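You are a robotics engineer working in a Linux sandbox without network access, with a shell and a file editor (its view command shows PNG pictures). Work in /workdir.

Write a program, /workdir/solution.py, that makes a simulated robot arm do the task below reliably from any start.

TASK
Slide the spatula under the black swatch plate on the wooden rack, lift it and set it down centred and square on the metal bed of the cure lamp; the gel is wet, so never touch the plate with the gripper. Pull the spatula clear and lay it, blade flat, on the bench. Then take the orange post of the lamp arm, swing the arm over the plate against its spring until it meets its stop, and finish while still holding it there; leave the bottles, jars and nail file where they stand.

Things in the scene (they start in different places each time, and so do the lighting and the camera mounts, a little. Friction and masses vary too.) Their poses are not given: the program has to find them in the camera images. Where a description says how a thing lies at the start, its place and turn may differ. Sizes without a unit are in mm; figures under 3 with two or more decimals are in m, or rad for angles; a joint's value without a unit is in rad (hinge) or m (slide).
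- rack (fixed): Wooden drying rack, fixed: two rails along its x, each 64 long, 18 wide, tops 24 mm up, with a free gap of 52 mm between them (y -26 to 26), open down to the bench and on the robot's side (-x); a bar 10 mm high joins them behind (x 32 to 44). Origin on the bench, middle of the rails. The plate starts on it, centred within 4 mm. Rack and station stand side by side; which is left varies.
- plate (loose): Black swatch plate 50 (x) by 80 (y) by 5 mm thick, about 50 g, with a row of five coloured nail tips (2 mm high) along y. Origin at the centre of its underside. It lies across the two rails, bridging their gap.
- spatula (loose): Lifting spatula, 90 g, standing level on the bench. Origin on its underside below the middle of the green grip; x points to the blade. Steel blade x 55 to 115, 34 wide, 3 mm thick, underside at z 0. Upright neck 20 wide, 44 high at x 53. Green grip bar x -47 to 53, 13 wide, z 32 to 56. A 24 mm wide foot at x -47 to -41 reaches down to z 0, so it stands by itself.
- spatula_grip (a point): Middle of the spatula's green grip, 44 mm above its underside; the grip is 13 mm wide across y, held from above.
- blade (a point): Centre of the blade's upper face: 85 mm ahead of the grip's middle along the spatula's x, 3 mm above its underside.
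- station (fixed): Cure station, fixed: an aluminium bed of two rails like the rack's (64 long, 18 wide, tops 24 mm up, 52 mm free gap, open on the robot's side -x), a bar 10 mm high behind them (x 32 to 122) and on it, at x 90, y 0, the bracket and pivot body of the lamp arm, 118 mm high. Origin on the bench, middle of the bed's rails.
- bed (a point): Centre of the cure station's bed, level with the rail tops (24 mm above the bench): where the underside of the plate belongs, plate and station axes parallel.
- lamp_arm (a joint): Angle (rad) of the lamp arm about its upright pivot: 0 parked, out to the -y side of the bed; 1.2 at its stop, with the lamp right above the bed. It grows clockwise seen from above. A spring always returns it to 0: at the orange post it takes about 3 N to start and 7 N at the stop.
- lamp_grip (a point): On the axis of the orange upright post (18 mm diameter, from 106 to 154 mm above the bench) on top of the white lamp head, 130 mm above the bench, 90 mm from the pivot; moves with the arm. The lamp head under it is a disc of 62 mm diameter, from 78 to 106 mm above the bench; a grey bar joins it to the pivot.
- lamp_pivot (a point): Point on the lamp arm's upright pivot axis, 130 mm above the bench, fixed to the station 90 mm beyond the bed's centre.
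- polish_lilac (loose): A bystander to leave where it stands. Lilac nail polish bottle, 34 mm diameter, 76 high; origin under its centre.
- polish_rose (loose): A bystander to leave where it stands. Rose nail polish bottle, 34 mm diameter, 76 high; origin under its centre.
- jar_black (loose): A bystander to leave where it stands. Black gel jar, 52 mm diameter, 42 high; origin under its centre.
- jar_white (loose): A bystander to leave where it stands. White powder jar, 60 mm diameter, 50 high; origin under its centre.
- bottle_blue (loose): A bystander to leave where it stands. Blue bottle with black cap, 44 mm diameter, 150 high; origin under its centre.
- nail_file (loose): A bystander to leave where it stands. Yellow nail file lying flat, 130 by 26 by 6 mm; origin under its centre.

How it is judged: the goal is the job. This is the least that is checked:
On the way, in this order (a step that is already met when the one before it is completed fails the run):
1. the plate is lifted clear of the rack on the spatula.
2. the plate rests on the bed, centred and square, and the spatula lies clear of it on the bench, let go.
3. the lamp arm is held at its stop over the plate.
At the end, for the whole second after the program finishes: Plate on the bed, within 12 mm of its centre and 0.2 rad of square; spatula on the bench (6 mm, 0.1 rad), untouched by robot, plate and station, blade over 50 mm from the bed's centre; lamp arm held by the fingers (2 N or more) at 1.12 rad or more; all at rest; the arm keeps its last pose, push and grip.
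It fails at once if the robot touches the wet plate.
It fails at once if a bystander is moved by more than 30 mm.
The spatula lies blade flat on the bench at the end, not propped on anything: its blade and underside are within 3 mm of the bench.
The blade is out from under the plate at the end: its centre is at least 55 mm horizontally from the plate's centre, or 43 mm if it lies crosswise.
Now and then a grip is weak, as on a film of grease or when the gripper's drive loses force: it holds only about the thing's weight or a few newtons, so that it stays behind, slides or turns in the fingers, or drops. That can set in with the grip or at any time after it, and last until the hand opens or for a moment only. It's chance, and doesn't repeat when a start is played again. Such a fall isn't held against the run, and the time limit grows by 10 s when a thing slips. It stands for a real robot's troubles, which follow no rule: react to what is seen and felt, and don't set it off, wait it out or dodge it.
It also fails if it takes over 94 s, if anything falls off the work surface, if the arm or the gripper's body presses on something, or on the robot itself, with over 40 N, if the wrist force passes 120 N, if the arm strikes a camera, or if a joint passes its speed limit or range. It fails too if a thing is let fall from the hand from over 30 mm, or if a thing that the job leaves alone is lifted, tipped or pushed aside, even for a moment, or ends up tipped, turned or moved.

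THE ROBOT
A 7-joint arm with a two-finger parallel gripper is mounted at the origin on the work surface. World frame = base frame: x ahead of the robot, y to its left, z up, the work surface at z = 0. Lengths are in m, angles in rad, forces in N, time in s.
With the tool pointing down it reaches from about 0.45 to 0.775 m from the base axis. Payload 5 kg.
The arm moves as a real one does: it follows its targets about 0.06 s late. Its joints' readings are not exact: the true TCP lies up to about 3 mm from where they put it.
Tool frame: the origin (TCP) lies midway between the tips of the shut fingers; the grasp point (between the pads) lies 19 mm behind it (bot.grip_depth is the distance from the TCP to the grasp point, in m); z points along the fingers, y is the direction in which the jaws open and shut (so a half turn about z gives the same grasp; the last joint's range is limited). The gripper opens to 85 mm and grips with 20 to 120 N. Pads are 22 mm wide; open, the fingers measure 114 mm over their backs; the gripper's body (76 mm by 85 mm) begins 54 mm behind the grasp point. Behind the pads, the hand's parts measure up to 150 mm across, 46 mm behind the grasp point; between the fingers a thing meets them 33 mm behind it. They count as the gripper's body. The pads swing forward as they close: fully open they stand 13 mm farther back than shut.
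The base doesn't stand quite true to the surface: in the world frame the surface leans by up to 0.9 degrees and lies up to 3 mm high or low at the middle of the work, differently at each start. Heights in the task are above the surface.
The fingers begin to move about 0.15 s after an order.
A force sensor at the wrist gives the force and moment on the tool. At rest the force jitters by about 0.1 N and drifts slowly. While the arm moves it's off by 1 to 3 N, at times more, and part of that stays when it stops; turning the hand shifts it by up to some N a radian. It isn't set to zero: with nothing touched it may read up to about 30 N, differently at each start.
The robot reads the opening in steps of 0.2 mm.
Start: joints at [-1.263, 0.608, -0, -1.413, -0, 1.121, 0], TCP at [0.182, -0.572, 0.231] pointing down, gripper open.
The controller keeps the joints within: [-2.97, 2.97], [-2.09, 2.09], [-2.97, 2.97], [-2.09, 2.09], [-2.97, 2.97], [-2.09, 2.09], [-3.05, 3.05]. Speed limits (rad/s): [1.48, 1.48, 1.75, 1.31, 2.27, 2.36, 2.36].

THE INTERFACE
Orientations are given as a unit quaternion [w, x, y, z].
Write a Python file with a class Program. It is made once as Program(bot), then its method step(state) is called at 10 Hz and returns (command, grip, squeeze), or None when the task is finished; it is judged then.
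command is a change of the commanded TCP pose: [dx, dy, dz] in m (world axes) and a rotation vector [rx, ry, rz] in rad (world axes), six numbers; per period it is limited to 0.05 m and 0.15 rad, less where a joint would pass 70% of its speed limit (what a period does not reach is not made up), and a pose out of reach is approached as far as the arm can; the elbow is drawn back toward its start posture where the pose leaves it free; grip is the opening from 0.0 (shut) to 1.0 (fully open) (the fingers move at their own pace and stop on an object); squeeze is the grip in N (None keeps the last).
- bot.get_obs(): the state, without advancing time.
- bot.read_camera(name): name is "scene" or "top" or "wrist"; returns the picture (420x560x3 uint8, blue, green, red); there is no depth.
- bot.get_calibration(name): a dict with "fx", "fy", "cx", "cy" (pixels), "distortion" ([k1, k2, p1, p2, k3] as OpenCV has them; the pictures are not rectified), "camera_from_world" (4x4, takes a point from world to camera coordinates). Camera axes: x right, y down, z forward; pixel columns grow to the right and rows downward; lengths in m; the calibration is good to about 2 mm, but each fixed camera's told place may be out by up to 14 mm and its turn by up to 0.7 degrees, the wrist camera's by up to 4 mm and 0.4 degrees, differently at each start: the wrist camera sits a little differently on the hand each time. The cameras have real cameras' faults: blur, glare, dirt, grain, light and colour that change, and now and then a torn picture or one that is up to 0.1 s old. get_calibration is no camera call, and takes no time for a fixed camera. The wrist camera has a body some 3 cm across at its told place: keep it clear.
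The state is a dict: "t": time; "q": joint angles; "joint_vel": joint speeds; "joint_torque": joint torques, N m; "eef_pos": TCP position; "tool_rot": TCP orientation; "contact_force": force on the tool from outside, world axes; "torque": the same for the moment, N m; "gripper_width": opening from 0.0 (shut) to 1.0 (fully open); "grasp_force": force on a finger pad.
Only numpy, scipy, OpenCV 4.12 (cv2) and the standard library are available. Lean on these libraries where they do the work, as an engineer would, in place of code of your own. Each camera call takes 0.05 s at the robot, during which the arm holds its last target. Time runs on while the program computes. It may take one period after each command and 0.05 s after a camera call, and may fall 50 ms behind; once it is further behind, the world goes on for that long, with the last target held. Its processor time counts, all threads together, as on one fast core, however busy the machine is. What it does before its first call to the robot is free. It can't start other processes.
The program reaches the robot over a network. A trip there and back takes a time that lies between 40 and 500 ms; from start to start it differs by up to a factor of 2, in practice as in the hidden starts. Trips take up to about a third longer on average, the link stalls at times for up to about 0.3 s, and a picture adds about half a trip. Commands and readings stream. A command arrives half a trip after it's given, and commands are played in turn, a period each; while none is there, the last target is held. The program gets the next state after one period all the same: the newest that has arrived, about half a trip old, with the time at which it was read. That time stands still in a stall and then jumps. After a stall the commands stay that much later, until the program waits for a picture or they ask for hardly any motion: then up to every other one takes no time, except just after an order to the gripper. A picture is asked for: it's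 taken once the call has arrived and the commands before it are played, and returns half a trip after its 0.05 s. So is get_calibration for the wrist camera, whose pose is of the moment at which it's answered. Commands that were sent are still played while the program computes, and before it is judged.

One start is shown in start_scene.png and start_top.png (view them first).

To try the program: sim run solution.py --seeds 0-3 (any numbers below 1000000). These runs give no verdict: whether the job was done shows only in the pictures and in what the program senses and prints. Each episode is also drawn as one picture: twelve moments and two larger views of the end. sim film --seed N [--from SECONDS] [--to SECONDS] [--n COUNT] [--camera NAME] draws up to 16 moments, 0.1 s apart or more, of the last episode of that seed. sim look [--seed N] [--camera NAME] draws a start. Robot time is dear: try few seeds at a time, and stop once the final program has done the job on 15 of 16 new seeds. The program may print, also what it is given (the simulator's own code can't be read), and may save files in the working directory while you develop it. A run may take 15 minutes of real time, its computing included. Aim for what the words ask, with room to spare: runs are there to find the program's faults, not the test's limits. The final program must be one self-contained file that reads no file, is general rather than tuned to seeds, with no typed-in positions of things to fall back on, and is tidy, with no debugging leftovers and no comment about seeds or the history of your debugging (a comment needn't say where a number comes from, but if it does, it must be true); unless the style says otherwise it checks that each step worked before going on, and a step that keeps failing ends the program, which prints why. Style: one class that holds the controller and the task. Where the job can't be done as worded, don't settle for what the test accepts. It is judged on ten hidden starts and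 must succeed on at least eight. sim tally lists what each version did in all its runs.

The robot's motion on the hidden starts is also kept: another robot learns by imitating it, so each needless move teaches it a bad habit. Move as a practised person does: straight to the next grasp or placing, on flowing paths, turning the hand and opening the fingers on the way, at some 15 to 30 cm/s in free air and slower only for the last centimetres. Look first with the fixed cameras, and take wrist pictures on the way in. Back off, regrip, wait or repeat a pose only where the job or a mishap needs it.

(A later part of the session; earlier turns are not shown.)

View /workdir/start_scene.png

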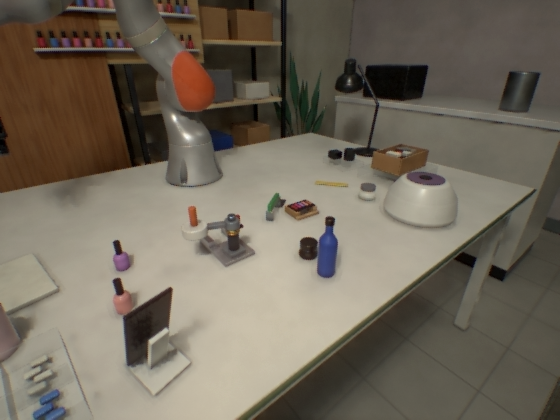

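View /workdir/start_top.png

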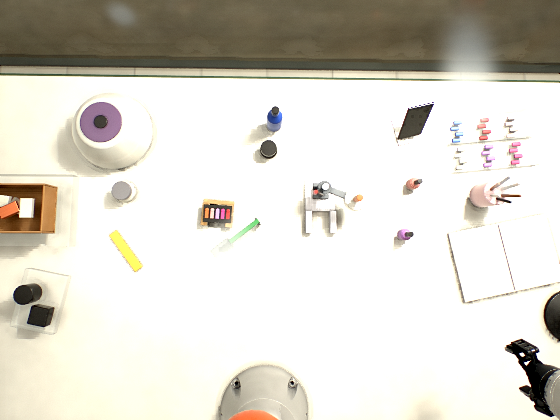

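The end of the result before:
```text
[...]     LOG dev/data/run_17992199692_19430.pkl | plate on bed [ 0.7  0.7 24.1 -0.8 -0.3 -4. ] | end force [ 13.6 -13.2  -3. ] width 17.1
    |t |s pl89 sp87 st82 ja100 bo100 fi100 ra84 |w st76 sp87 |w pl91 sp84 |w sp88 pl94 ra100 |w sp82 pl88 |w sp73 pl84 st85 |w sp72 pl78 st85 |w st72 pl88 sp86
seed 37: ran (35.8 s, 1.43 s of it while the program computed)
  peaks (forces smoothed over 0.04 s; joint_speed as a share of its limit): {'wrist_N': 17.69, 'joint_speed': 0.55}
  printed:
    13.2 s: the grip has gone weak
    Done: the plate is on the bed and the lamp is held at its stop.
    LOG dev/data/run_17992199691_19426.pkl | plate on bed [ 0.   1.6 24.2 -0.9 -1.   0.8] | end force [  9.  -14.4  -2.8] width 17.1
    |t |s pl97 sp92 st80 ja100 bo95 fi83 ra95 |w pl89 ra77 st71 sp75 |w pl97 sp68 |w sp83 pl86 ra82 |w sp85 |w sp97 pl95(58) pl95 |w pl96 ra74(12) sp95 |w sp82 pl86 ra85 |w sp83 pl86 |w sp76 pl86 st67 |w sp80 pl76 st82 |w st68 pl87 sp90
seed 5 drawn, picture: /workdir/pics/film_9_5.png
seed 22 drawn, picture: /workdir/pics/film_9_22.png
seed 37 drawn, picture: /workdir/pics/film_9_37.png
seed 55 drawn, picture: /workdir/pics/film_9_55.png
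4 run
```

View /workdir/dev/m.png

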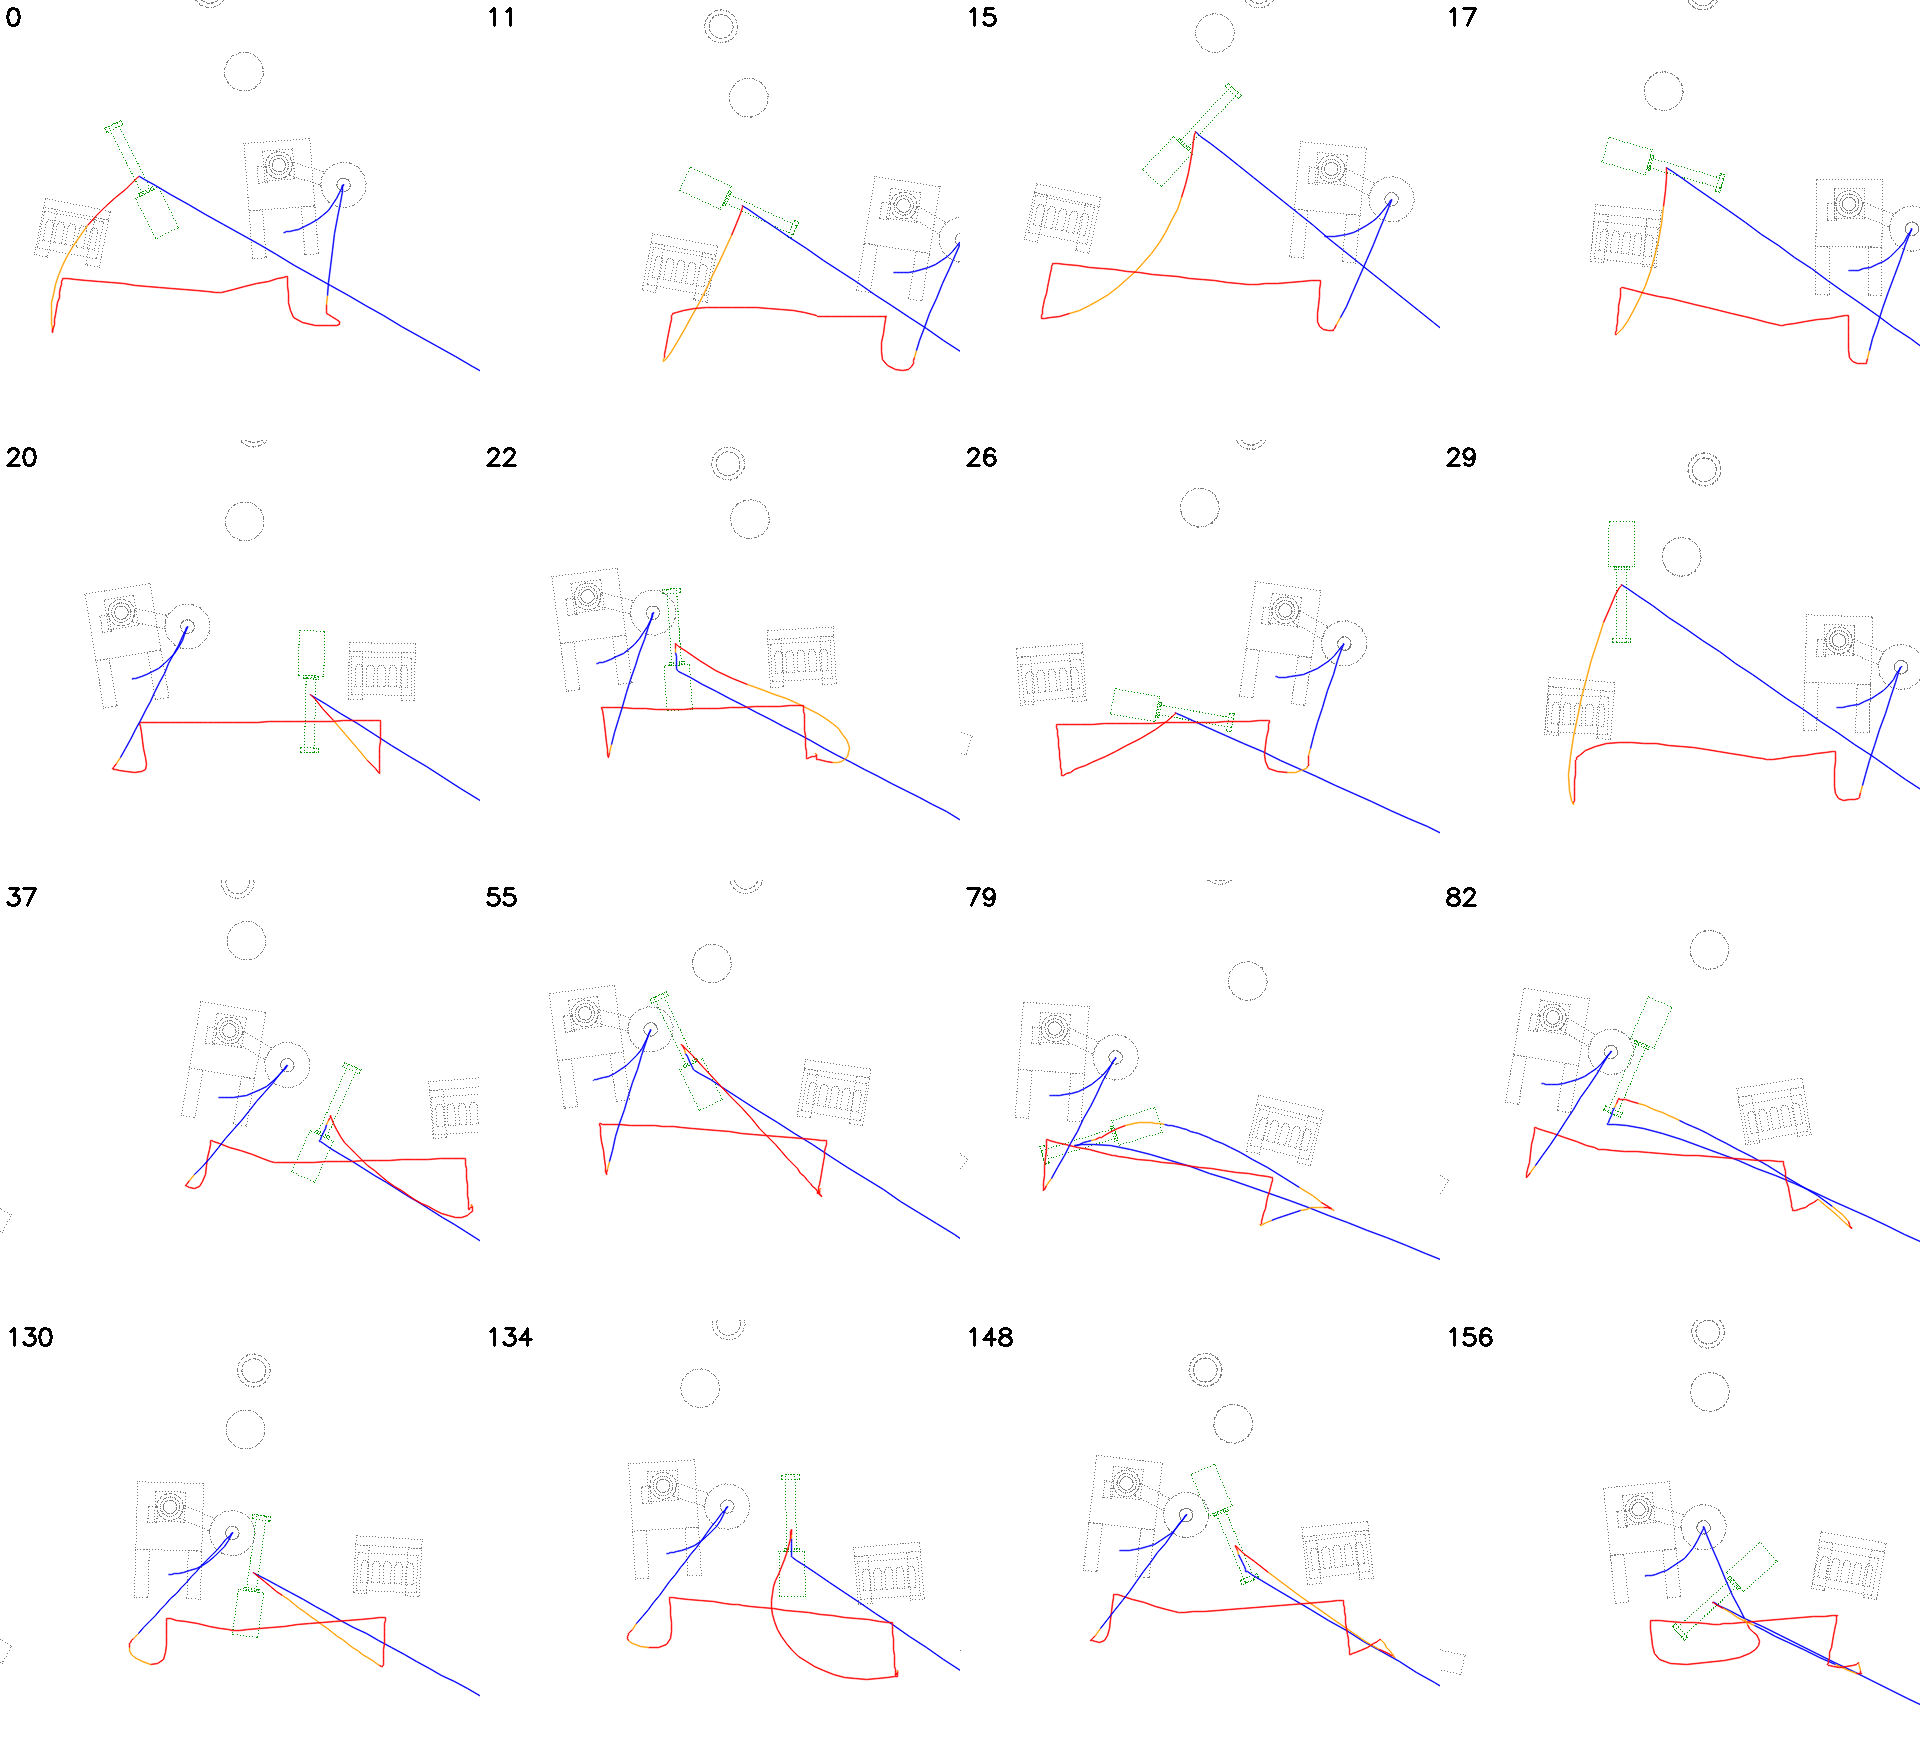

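```bash
cd /workdir; echo 22; python3 dev/show.py 19425 trace 3 10.5 | cut -c1-170 | awk 'NR%3==0 || NR>48'; echo 55; python3 dev/show.py 19430 trace 0 40 | python3 -c "
import sys,re
for l in sys.stdin:
    f=[float(x) for x in re.search(r'F \[(.*?)\]',l).group(1).split()]
    if max(map(abs,f))>4: print(l[:170].rstrip())"; echo 37;  python3 dev/show.py 19426 trace 12.3 15.5 | cut -c1-170; python3 dev/show.py 19429 pics 2 3 4 7; cp dev/m.png dev/m0.png; python3 dev/show.py 19425 pics 2 3 4 5
```

View /workdir/dev/m0.png

View /workdir/dev/m.png

```text
22
3.24 [440.  -83.4 213.2] cmd-meas [30.9 66.7 -7.8] F [-0.2  1.3 -0.2] M [-40.7  83.9 -27.5] w 35.9 g 0 cpu 0.00 take_s/approa/follow
3.55 [475.2  -7.6 203.8] cmd-meas [ 24.8  61.  -16.7] F [-0.4 -1.9  0.7] M [-51.1  82.5 -22.9] w 35.9 g 0 cpu 0.00 take_s/approa/follow
3.85 [501.9  59.  184.4] cmd-meas [  5.2  17.8 -10.8] F [-0.1  0.6  0.7] M [-55.7  78.9 -18.2] w 35.9 g 0 cpu 0.00 take_s/approa/follow
4.15 [507.   76.8 173.5] cmd-meas [-0.  0. -2.] F [ 0.1  0.1 -0.3] M [-60.2  78.5 -17.6] w 35.9 g 0 cpu 0.21 take_s/follow
4.69 [507.1  76.7 173.5] cmd-meas [  2.4   2.  -49.4] F [ 0.1 -0.   0.7] M [-60.9  77.8 -18.2] w 35.9 g 0 cpu 0.00 take_s/follow
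5.14 [507.6  77.8 150.4] cmd-meas [ 16.4   2.8 -93.3] F [-1.9 -0.4  2.3] M [-63.4  81.2 -15.4] w 35.9 g 0 cpu 0.00 take_s/follow
5.44 [518.1  80.   81.3] cmd-meas [ 12.9   1.2 -51.7] F [ 0.2  0.7 -1.5] M [-63.4  75.8 -14.5] w 35.9 g 0 cpu 0.00 take_s/follow
5.74 [529.2  81.   36.2] cmd-meas [ 2.5  0.2 -9.5] F [ 0.5 -0.1 -1.4] M [-64.2  75.9 -16.7] w 35.9 g 0 cpu 0.00 take_s/close/wait
6.04 [531.7  81.3  26.8] cmd-meas [ 0.1 -0.  -0.1] F [-0.3  0.2 -0.6] M [-64.5  78.1 -14.6] w 35.9 g 0 cpu 0.00 take_s/close/wait
6.34 [531.7  81.3  26.7] cmd-meas [-0.   0.   0.6] F [-0.6  0.7  8.7] M [-63.8  51.5 -14.8] w 12.5 g 31 cpu 0.58 take_s/lay_do/follow
7.07 [531.6  81.2  28.3] cmd-meas [-0.3 -4.3 14. ] F [-0.4 -0.  -1.9] M [-65.1  84.8 -14.2] w 12.5 g 29 cpu 0.00 take_s/lay_do/follow
7.37 [530.9  74.1  45. ] cmd-meas [ -5.  -30.4  15.9] F [-0.   1.4 -1.6] M [-63.2  83.3 -13.4] w 12.5 g 29 cpu 0.00 take_s/lay_do/follow
7.67 [524.7  39.1  62.3] cmd-meas [ -9.8 -29.5   8.3] F [-0.2  0.9 -1.5] M [-73.1  79.3 -10.9] w 12.5 g 29 cpu 0.00 take_s/lay_do/follow
7.97 [512.7   4.6  71.6] cmd-meas [-14.4 -30.4   5.9] F [ 0.2  0.4 -0.9] M [-86.5  69.4  -4.6] w 12.5 g 29 cpu 0.00 take_s/lay_do/follow
8.28 [494.8 -32.3  78.2] cmd-meas [-24.7 -41.4   3.9] F [ 0.3  0.7 -0.5] M [-92.   54.7   2.4] w 12.5 g 29 cpu 0.00 take_s/lay_do/follow
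8.57 [464.1 -82.9  82.2] cmd-meas [-38.2 -53.3  -3.3] F [-0.2 -0.3 -1.2] M [-102.3   35.3   10.6] w 12.5 g 29 cpu 0.00 take_s/lay_do/follow
8.67 [ 451.3 -101.8   82. ] cmd-meas [-41.6 -55.   -8.3] F [ 1.5  2.7 -1.1] M [-104.    29.8   11.7] w 12.5 g 29 cpu 0.00 take_s/lay_do/follow
8.78 [ 434.7 -124.9   80.3] cmd-meas [-40.  -50.3 -15.4] F [ 0.1  0.5 -1.1] M [-105.5   26.6   14.8] w 12.5 g 29 cpu 0.00 take_s/lay_do/follow
8.88 [ 418.7 -145.9   76.5] cmd-meas [-35.7 -43.  -23.3] F [ 1.2 -0.2  0.2] M [-107.    22.5   15.3] w 12.5 g 29 cpu 0.00 take_s/lay_do/follow
8.97 [ 402.9 -165.6   69.7] cmd-meas [-26.6 -31.1 -27.7] F [ 1.7 -1.2 -1.5] M [-108.2   21.5   16.1] w 12.5 g 29 cpu 0.00 take_s/lay_do/follow
9.07 [ 389.4 -181.9   59.6] cmd-meas [-15.4 -17.5 -25.4] F [-0.2 -0.8 -1.5] M [-110.    22.7   16.1] w 12.5 g 29 cpu 0.00 take_s/lay_do/follow
9.18 [ 379.8 -192.8   48. ] cmd-meas [ -6.3  -7.  -17.6] F [-0.6  1.2 -1.4] M [-109.7   25.6   18.1] w 12.5 g 29 cpu 0.00 take_s/lay_do/follow
9.27 [ 375.3 -197.8   39. ] cmd-meas [-1.7 -2.  -9.8] F [-0.3 -0.1 -1.9] M [-111.8   25.4   15.7] w 12.5 g 29 cpu 0.00 take_s/lay_do/follow
9.38 [ 373.6 -199.6   32.4] cmd-meas [-0.  -0.2 -3.5] F [ 0.1 -0.2 -1.2] M [-107.1   21.8   16.3] w 12.5 g 29 cpu 0.00 take_s/lay_do/follow
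9.47 [ 373.5 -199.8   29.8] cmd-meas [ 0.1 -0.  -0.9] F [-4.  -1.6 24.9] M [-13.4   8.   25.5] w 12.5 g 33 cpu 0.00 back_o/settle
9.57 [ 374.  -200.    29.6] cmd-meas [-0.4  0.2 -0.7] F [-8.9 -1.8 57.8] M [121.9  23.4  63.5] w 12.5 g 38 cpu 0.00 back_o/settle
9.68 [ 374.1 -200.1   29.5] cmd-meas [-0.6  0.3 -0.4] F [-8.6 -1.9 56.3] M [100.9  20.1  66.1] w 12.5 g 38 cpu 0.00 back_o/follow
9.88 [ 374.2 -200.1   29.5] cmd-meas [-0.6  0.4  0.5] F [-7.7 -0.8 55.5] M [117.    4.5  65.8] w 12.5 g 37 cpu 0.00 back_o/follow
9.99 [ 374.1 -200.1   29.6] cmd-meas [-0.5  0.4  1.6] F [-5.4 -1.6 42.4] M [57.2 -2.2 55.1] w 12.5 g 36 cpu 0.00 back_o/follow
10.09 [ 373.9 -200.    29.8] cmd-meas [-0.4  0.3  2.3] F [0.9 0.4 0.3] M [-85.3  -1.7  12.2] w 12.5 g 29 cpu 0.00 back_o/follow
10.19 [ 373.5 -199.7   30.6] cmd-meas [0.  0.1 1.8] F [ 0.1  0.5 -1.1] M [-104.7   21.2   15.9] w 12.5 g 29 cpu 0.00 back_o/follow
10.29 [ 373.6 -199.6   31.6] cmd-meas [-0.   0.   0.8] F [-0.1 -0.  -1.1] M [-107.1   21.4   16. ] w 12.5 g 29 cpu 0.00 back_o/settle
10.39 [ 373.6 -199.7   32.2] cmd-meas [0.  0.  0.2] F [ 0.2  0.1 -1.4] M [-106.8   21.4   14.4] w 12.5 g 29 cpu 0.00 back_o/settle
10.48 [ 373.6 -199.6   32.4] cmd-meas [ 0. -0.  0.] F [ 0.2 -0.  -1.4] M [-107.7   20.6   15.2] w 12.5 g 29 cpu 0.00 put_ba/look
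55
10.55 [ 381.6 -177.6   30.2] cmd-meas [-0.1  0.  -0.8] F [-1.   6.2 45.1] M [ 20.8 249.4 -49.1] w 12.5 g 34 cpu 0.00 take_s/lay_do/releas/wait
10.65 [ 381.6 -177.6   30.1] cmd-meas [-0.1  0.1 -0.8] F [-2.3  6.6 51.2] M [ 13.9 301.7 -52.1] w 12.5 g 35 cpu 0.00 take_s/lay_do/releas/wait
10.75 [ 381.6 -177.7   30.1] cmd-meas [-0.1  0.1 -0.8] F [-2.4  5.9 47.7] M [  8.  284.9 -49.2] w 12.5 g 35 cpu 0.00 take_s/lay_do/releas/wait
13.71 [ 383.2 -176.9   28.4] cmd-meas [-0.   0.1  3.2] F [-0.1 -0.3  4.2] M [-12.6  22.4 -15. ] w 12.5 g 29 cpu 0.00 scoop/follow
28.30 [588.2 107.8 118.7] cmd-meas [-21.6   9.5   0.1] F [ 2.1 -5.8  2.6] M [-142.4  -41.8    4.7] w 17.1 g 31 cpu 0.00 follow
28.40 [581.3 110.  118.8] cmd-meas [-23.   12.6   0.1] F [ 0.8 -8.7  3.6] M [-197.9  -21.     2.7] w 17.1 g 31 cpu 0.00 follow
28.50 [572.9 113.5 118.8] cmd-meas [-22.1  15.2   0.1] F [  0.4 -10.5   4.2] M [-215.2   -4.    -3.1] w 17.1 g 31 cpu 0.00 follow
28.60 [564.3 118.1 118.8] cmd-meas [-20.4  17.5   0.1] F [-0.5 -9.7  4.5] M [-206.5    0.7   -6. ] w 17.1 g 31 cpu 0.00 follow
28.70 [556.3 123.7 118.9] cmd-meas [-18.4  19.5   0. ] F [ 0.2 -8.2  3.6] M [-190.7   -2.9  -13.7] w 17.1 g 31 cpu 0.00 follow
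28.80 [548.9 130.1 118.9] cmd-meas [-16.2  21.2   0. ] F [ 0.7 -8.3  2.9] M [-176.3  -10.7  -14.6] w 17.1 g 31 cpu 0.00 follow
28.89 [542.9 136.7 118.9] cmd-meas [-14.1  22.3  -0. ] F [ 2.6 -7.8  1.4] M [-162.2  -23.7  -16.9] w 17.1 g 31 cpu 0.00 follow
29.00 [536.6 145.1 119. ] cmd-meas [-10.6  20.3  -0. ] F [ 3.1 -7.2 -0.6] M [-151.6  -44.8  -21.6] w 17.1 g 31 cpu 0.00 follow
29.11 [531.6 153.7 119. ] cmd-meas [-7.2 16.6 -0.1] F [ 6.9 -6.3 -2.2] M [-133.9  -94.7  -25.3] w 17.1 g 30 cpu 0.00 follow
29.20 [528.6 160.5 119. ] cmd-meas [-5.2 13.6 -0.1] F [ 9.5 -3.7 -4. ] M [-116.1 -164.6  -29.6] w 17.1 g 30 cpu 0.00 follow
29.30 [526.4 166.5 119. ] cmd-meas [-3.5 10.2 -0.1] F [12.2 -4.7 -6.3] M [-113.3 -217.8  -29.7] w 17.1 g 30 cpu 0.00 follow
29.40 [525.1 171.  119. ] cmd-meas [-2.4  6.9 -0.2] F [12.7 -5.3 -6.8] M [-120.1 -234.3  -31.2] w 17.1 g 30 cpu 0.00 follow
29.51 [524.2 174.6 119. ] cmd-meas [-1.5  3.7 -0.2] F [13.6 -6.5 -6.6] M [-128.1 -239.6  -28.4] w 17.1 g 30 cpu 0.00 follow
29.60 [523.8 176.6 119. ] cmd-meas [-1.1  1.7 -0.2] F [13.  -6.1 -5.4] M [-137.9 -232.3  -30.8] w 17.1 g 30 cpu 0.00 settle
29.69 [523.7 177.5 118.9] cmd-meas [-1.   0.8 -0.1] F [13.  -8.4 -3.9] M [-181.4 -223.9  -26.9] w 17.1 g 30 cpu 0.00 settle
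29.80 [523.7 177.6 118.9] cmd-meas [-1.1  1.3 -0.1] F [12.9 -9.8 -2.8] M [-203.1 -218.9  -19.5] w 17.1 g 30 cpu 0.00
30.02 [523.7 177.5 118.9] cmd-meas [-1.1  1.3 -0.1] F [13.1 -9.2 -3.2] M [-194.2 -222.4  -21.5] w 17.1 g 30 cpu 0.00 settle
30.12 [523.7 177.7 118.9] cmd-meas [-1.1  1.1 -0.1] F [ 12.9 -11.6  -3.1] M [-243.3 -230.7  -17.4] w 17.1 g 30 cpu 0.00 settle
30.22 [523.7 177.8 118.9] cmd-meas [-1.1  1.  -0.1] F [ 13.6 -13.5  -2.9] M [-278.6 -235.6  -12.5] w 17.1 g 30 cpu 0.00
37
12.34 [ 393.4 -281.5   28.5] cmd-meas [ 0.  -0.1 -0.2] F [-0.7 -0.2 -0.2] M [ 32.5   7.9 -14.8] w 35.9 g 0 cpu 0.00 take_s/close/wait
12.44 [ 393.4 -281.5   28.2] cmd-meas [-0.  -0.1  0. ] F [-0.5 -0.2 -0.1] M [ 32.7   7.4 -13.1] w 35.9 g 0 cpu 0.00 take_s/close/wait
12.55 [ 393.4 -281.6   28.3] cmd-meas [-0.  -0.1  0. ] F [-0.5 -0.2 -0.1] M [ 33.3   7.4 -15.3] w 28.8 g 0 cpu 0.00 take_s/close/wait
12.64 [ 393.4 -281.6   28.3] cmd-meas [-0.  -0.1  0. ] F [-0.5 -0.4 -0.2] M [ 32.8   7.7 -13.9] w 15.3 g 0 cpu 0.00 take_s/close/wait
12.74 [ 393.5 -281.7   28.4] cmd-meas [-0.1  0.  -0.1] F [-0.7  0.   5.5] M [ 27.6  12.6 -10.3] w 12.5 g 27 cpu 0.00 scoop/check/look
12.85 [ 393.5 -281.7   28.4] cmd-meas [-0.1  0.  -0.1] F [-0.6 -0.   5.6] M [28.  13.2 -9.3] w 12.5 g 27 cpu 0.00 scoop/check/look
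12.95 [ 393.5 -281.6   28.3] cmd-meas [-0.1  0.4  0.5] F [-0.1  0.1  0.3] M [ 27.    2.3 -15.5] w 12.8 g 7 cpu 0.05 scoop/lift_p/follow
13.24 [ 393.4 -281.6   28.3] cmd-meas [-0.   0.4  0.5] F [-0.3 -0.1  0.1] M [ 25.1  10.7 -15.8] w 13.0 g 3 cpu 0.00 back_o/settle
13.33 [ 393.4 -281.4   28.5] cmd-meas [0.  0.2 0.3] F [-0.4 -0.4 -0.5] M [ 27.7   7.2 -14.1] w 13.0 g 3 cpu 0.00 back_o/settle
13.45 [ 393.4 -281.2   28.8] cmd-meas [-0. -0.  0.] F [ 0.  -0.1 -0.5] M [ 27.6   5.7 -14. ] w 13.0 g 3 cpu 0.00 put_ba/look
13.65 [ 393.4 -281.2   28.8] cmd-meas [ 0. -0.  0.] F [-0.1 -0.2  0.1] M [ 29.9   6.3 -13.6] w 13.0 g 3 cpu 0.00 put_ba/look
13.75 [ 393.4 -281.1   28.8] cmd-meas [-0. -0.  0.] F [-0.1 -0.1  0.1] M [ 33.2   3.5 -14. ] w 13.0 g 3 cpu 0.04 put_ba/follow
14.06 [ 393.4 -281.2   28.8] cmd-meas [ 0. -0.  0.] F [-0.5 -0.3  0.1] M [ 25.2   9.8 -13.5] w 13.0 g 3 cpu 0.00 put_ba/follow
14.15 [ 393.4 -281.1   28.8] cmd-meas [-0.  -0.1  0. ] F [-0.1 -0.2  0.1] M [ 32.9   4.7 -14.7] w 13.0 g 3 cpu 0.00 put_ba/follow
14.25 [ 393.4 -281.1   28.8] cmd-meas [-0. -0.  0.] F [-0.1 -0.1  0. ] M [ 35.4   3.7 -12.8] w 13.0 g 3 cpu 0.00 put_ba/follow
14.36 [ 393.4 -281.1   28.8] cmd-meas [-0. -0.  0.] F [-0.2 -0.1  0.2] M [ 35.6   5.7 -15. ] w 13.0 g 3 cpu 0.00 put_ba/follow
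14.46 [ 393.4 -281.1   28.8] cmd-meas [-0. -0.  0.] F [0.  0.  0.1] M [ 35.6   4.1 -14.3] w 13.0 g 3 cpu 0.00 put_ba/releas/wait
14.55 [ 393.4 -281.1   28.8] cmd-meas [-0. -0.  0.] F [-0.1 -0.1  0.2] M [ 34.2   4.7 -13.7] w 13.0 g 3 cpu 0.00 put_ba/releas/wait
14.66 [ 393.4 -281.1   28.8] cmd-meas [-0. -0.  0.] F [-0.   0.   0.2] M [ 36.2   4.1 -13.1] w 13.0 g 3 cpu 0.00 put_ba/releas/wait
14.75 [ 393.4 -281.1   28.8] cmd-meas [-0.  -0.   1.3] F [-0.3 -0.1 -0.1] M [ 33.7   7.4 -13.7] w 17.6 g 0 cpu 0.01 follow
14.85 [ 393.4 -281.2   28.8] cmd-meas [ 0.  -0.   6.4] F [-0.3 -0.1  0.2] M [ 32.3   9.  -14. ] w 32.4 g 0 cpu 0.00 follow
14.95 [ 393.4 -281.1   29.3] cmd-meas [ 0.1 -0.  16.4] F [ 0.1 -0.4  0.1] M [ 31.5   7.4 -13.3] w 35.9 g 0 cpu 0.00 follow
15.05 [ 393.3 -281.1   32.3] cmd-meas [ 0.1 -0.1 29.2] F [ 0.3 -0.1 -0.8] M [ 32.6   7.1 -13.6] w 35.9 g 0 cpu 0.00 follow
15.15 [ 393.3 -281.1   39.9] cmd-meas [ 0.2 -0.1 41.5] F [ 0.  -0.4 -0.3] M [ 33.4   7.3 -13.6] w 35.9 g 0 cpu 0.00 follow
15.25 [ 393.4 -281.    52.9] cmd-meas [ 0.1 -0.1 51.5] F [-0.9 -0.5 -1.6] M [ 33.2   7.5 -13.2] w 35.9 g 0 cpu 0.00 follow
15.35 [ 393.5 -281.1   70.5] cmd-meas [ 0.  -0.  58.6] F [-0.4 -1.4 -0.7] M [ 34.7   5.6 -13.8] w 35.9 g 0 cpu 0.00 follow
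15.46 [ 393.6 -281.1   93.7] cmd-meas [-0.1  0.  58.7] F [ 0.5 -0.8 -0.3] M [ 32.4   6.  -12.6] w 35.9 g 0 cpu 0.00 follow
```

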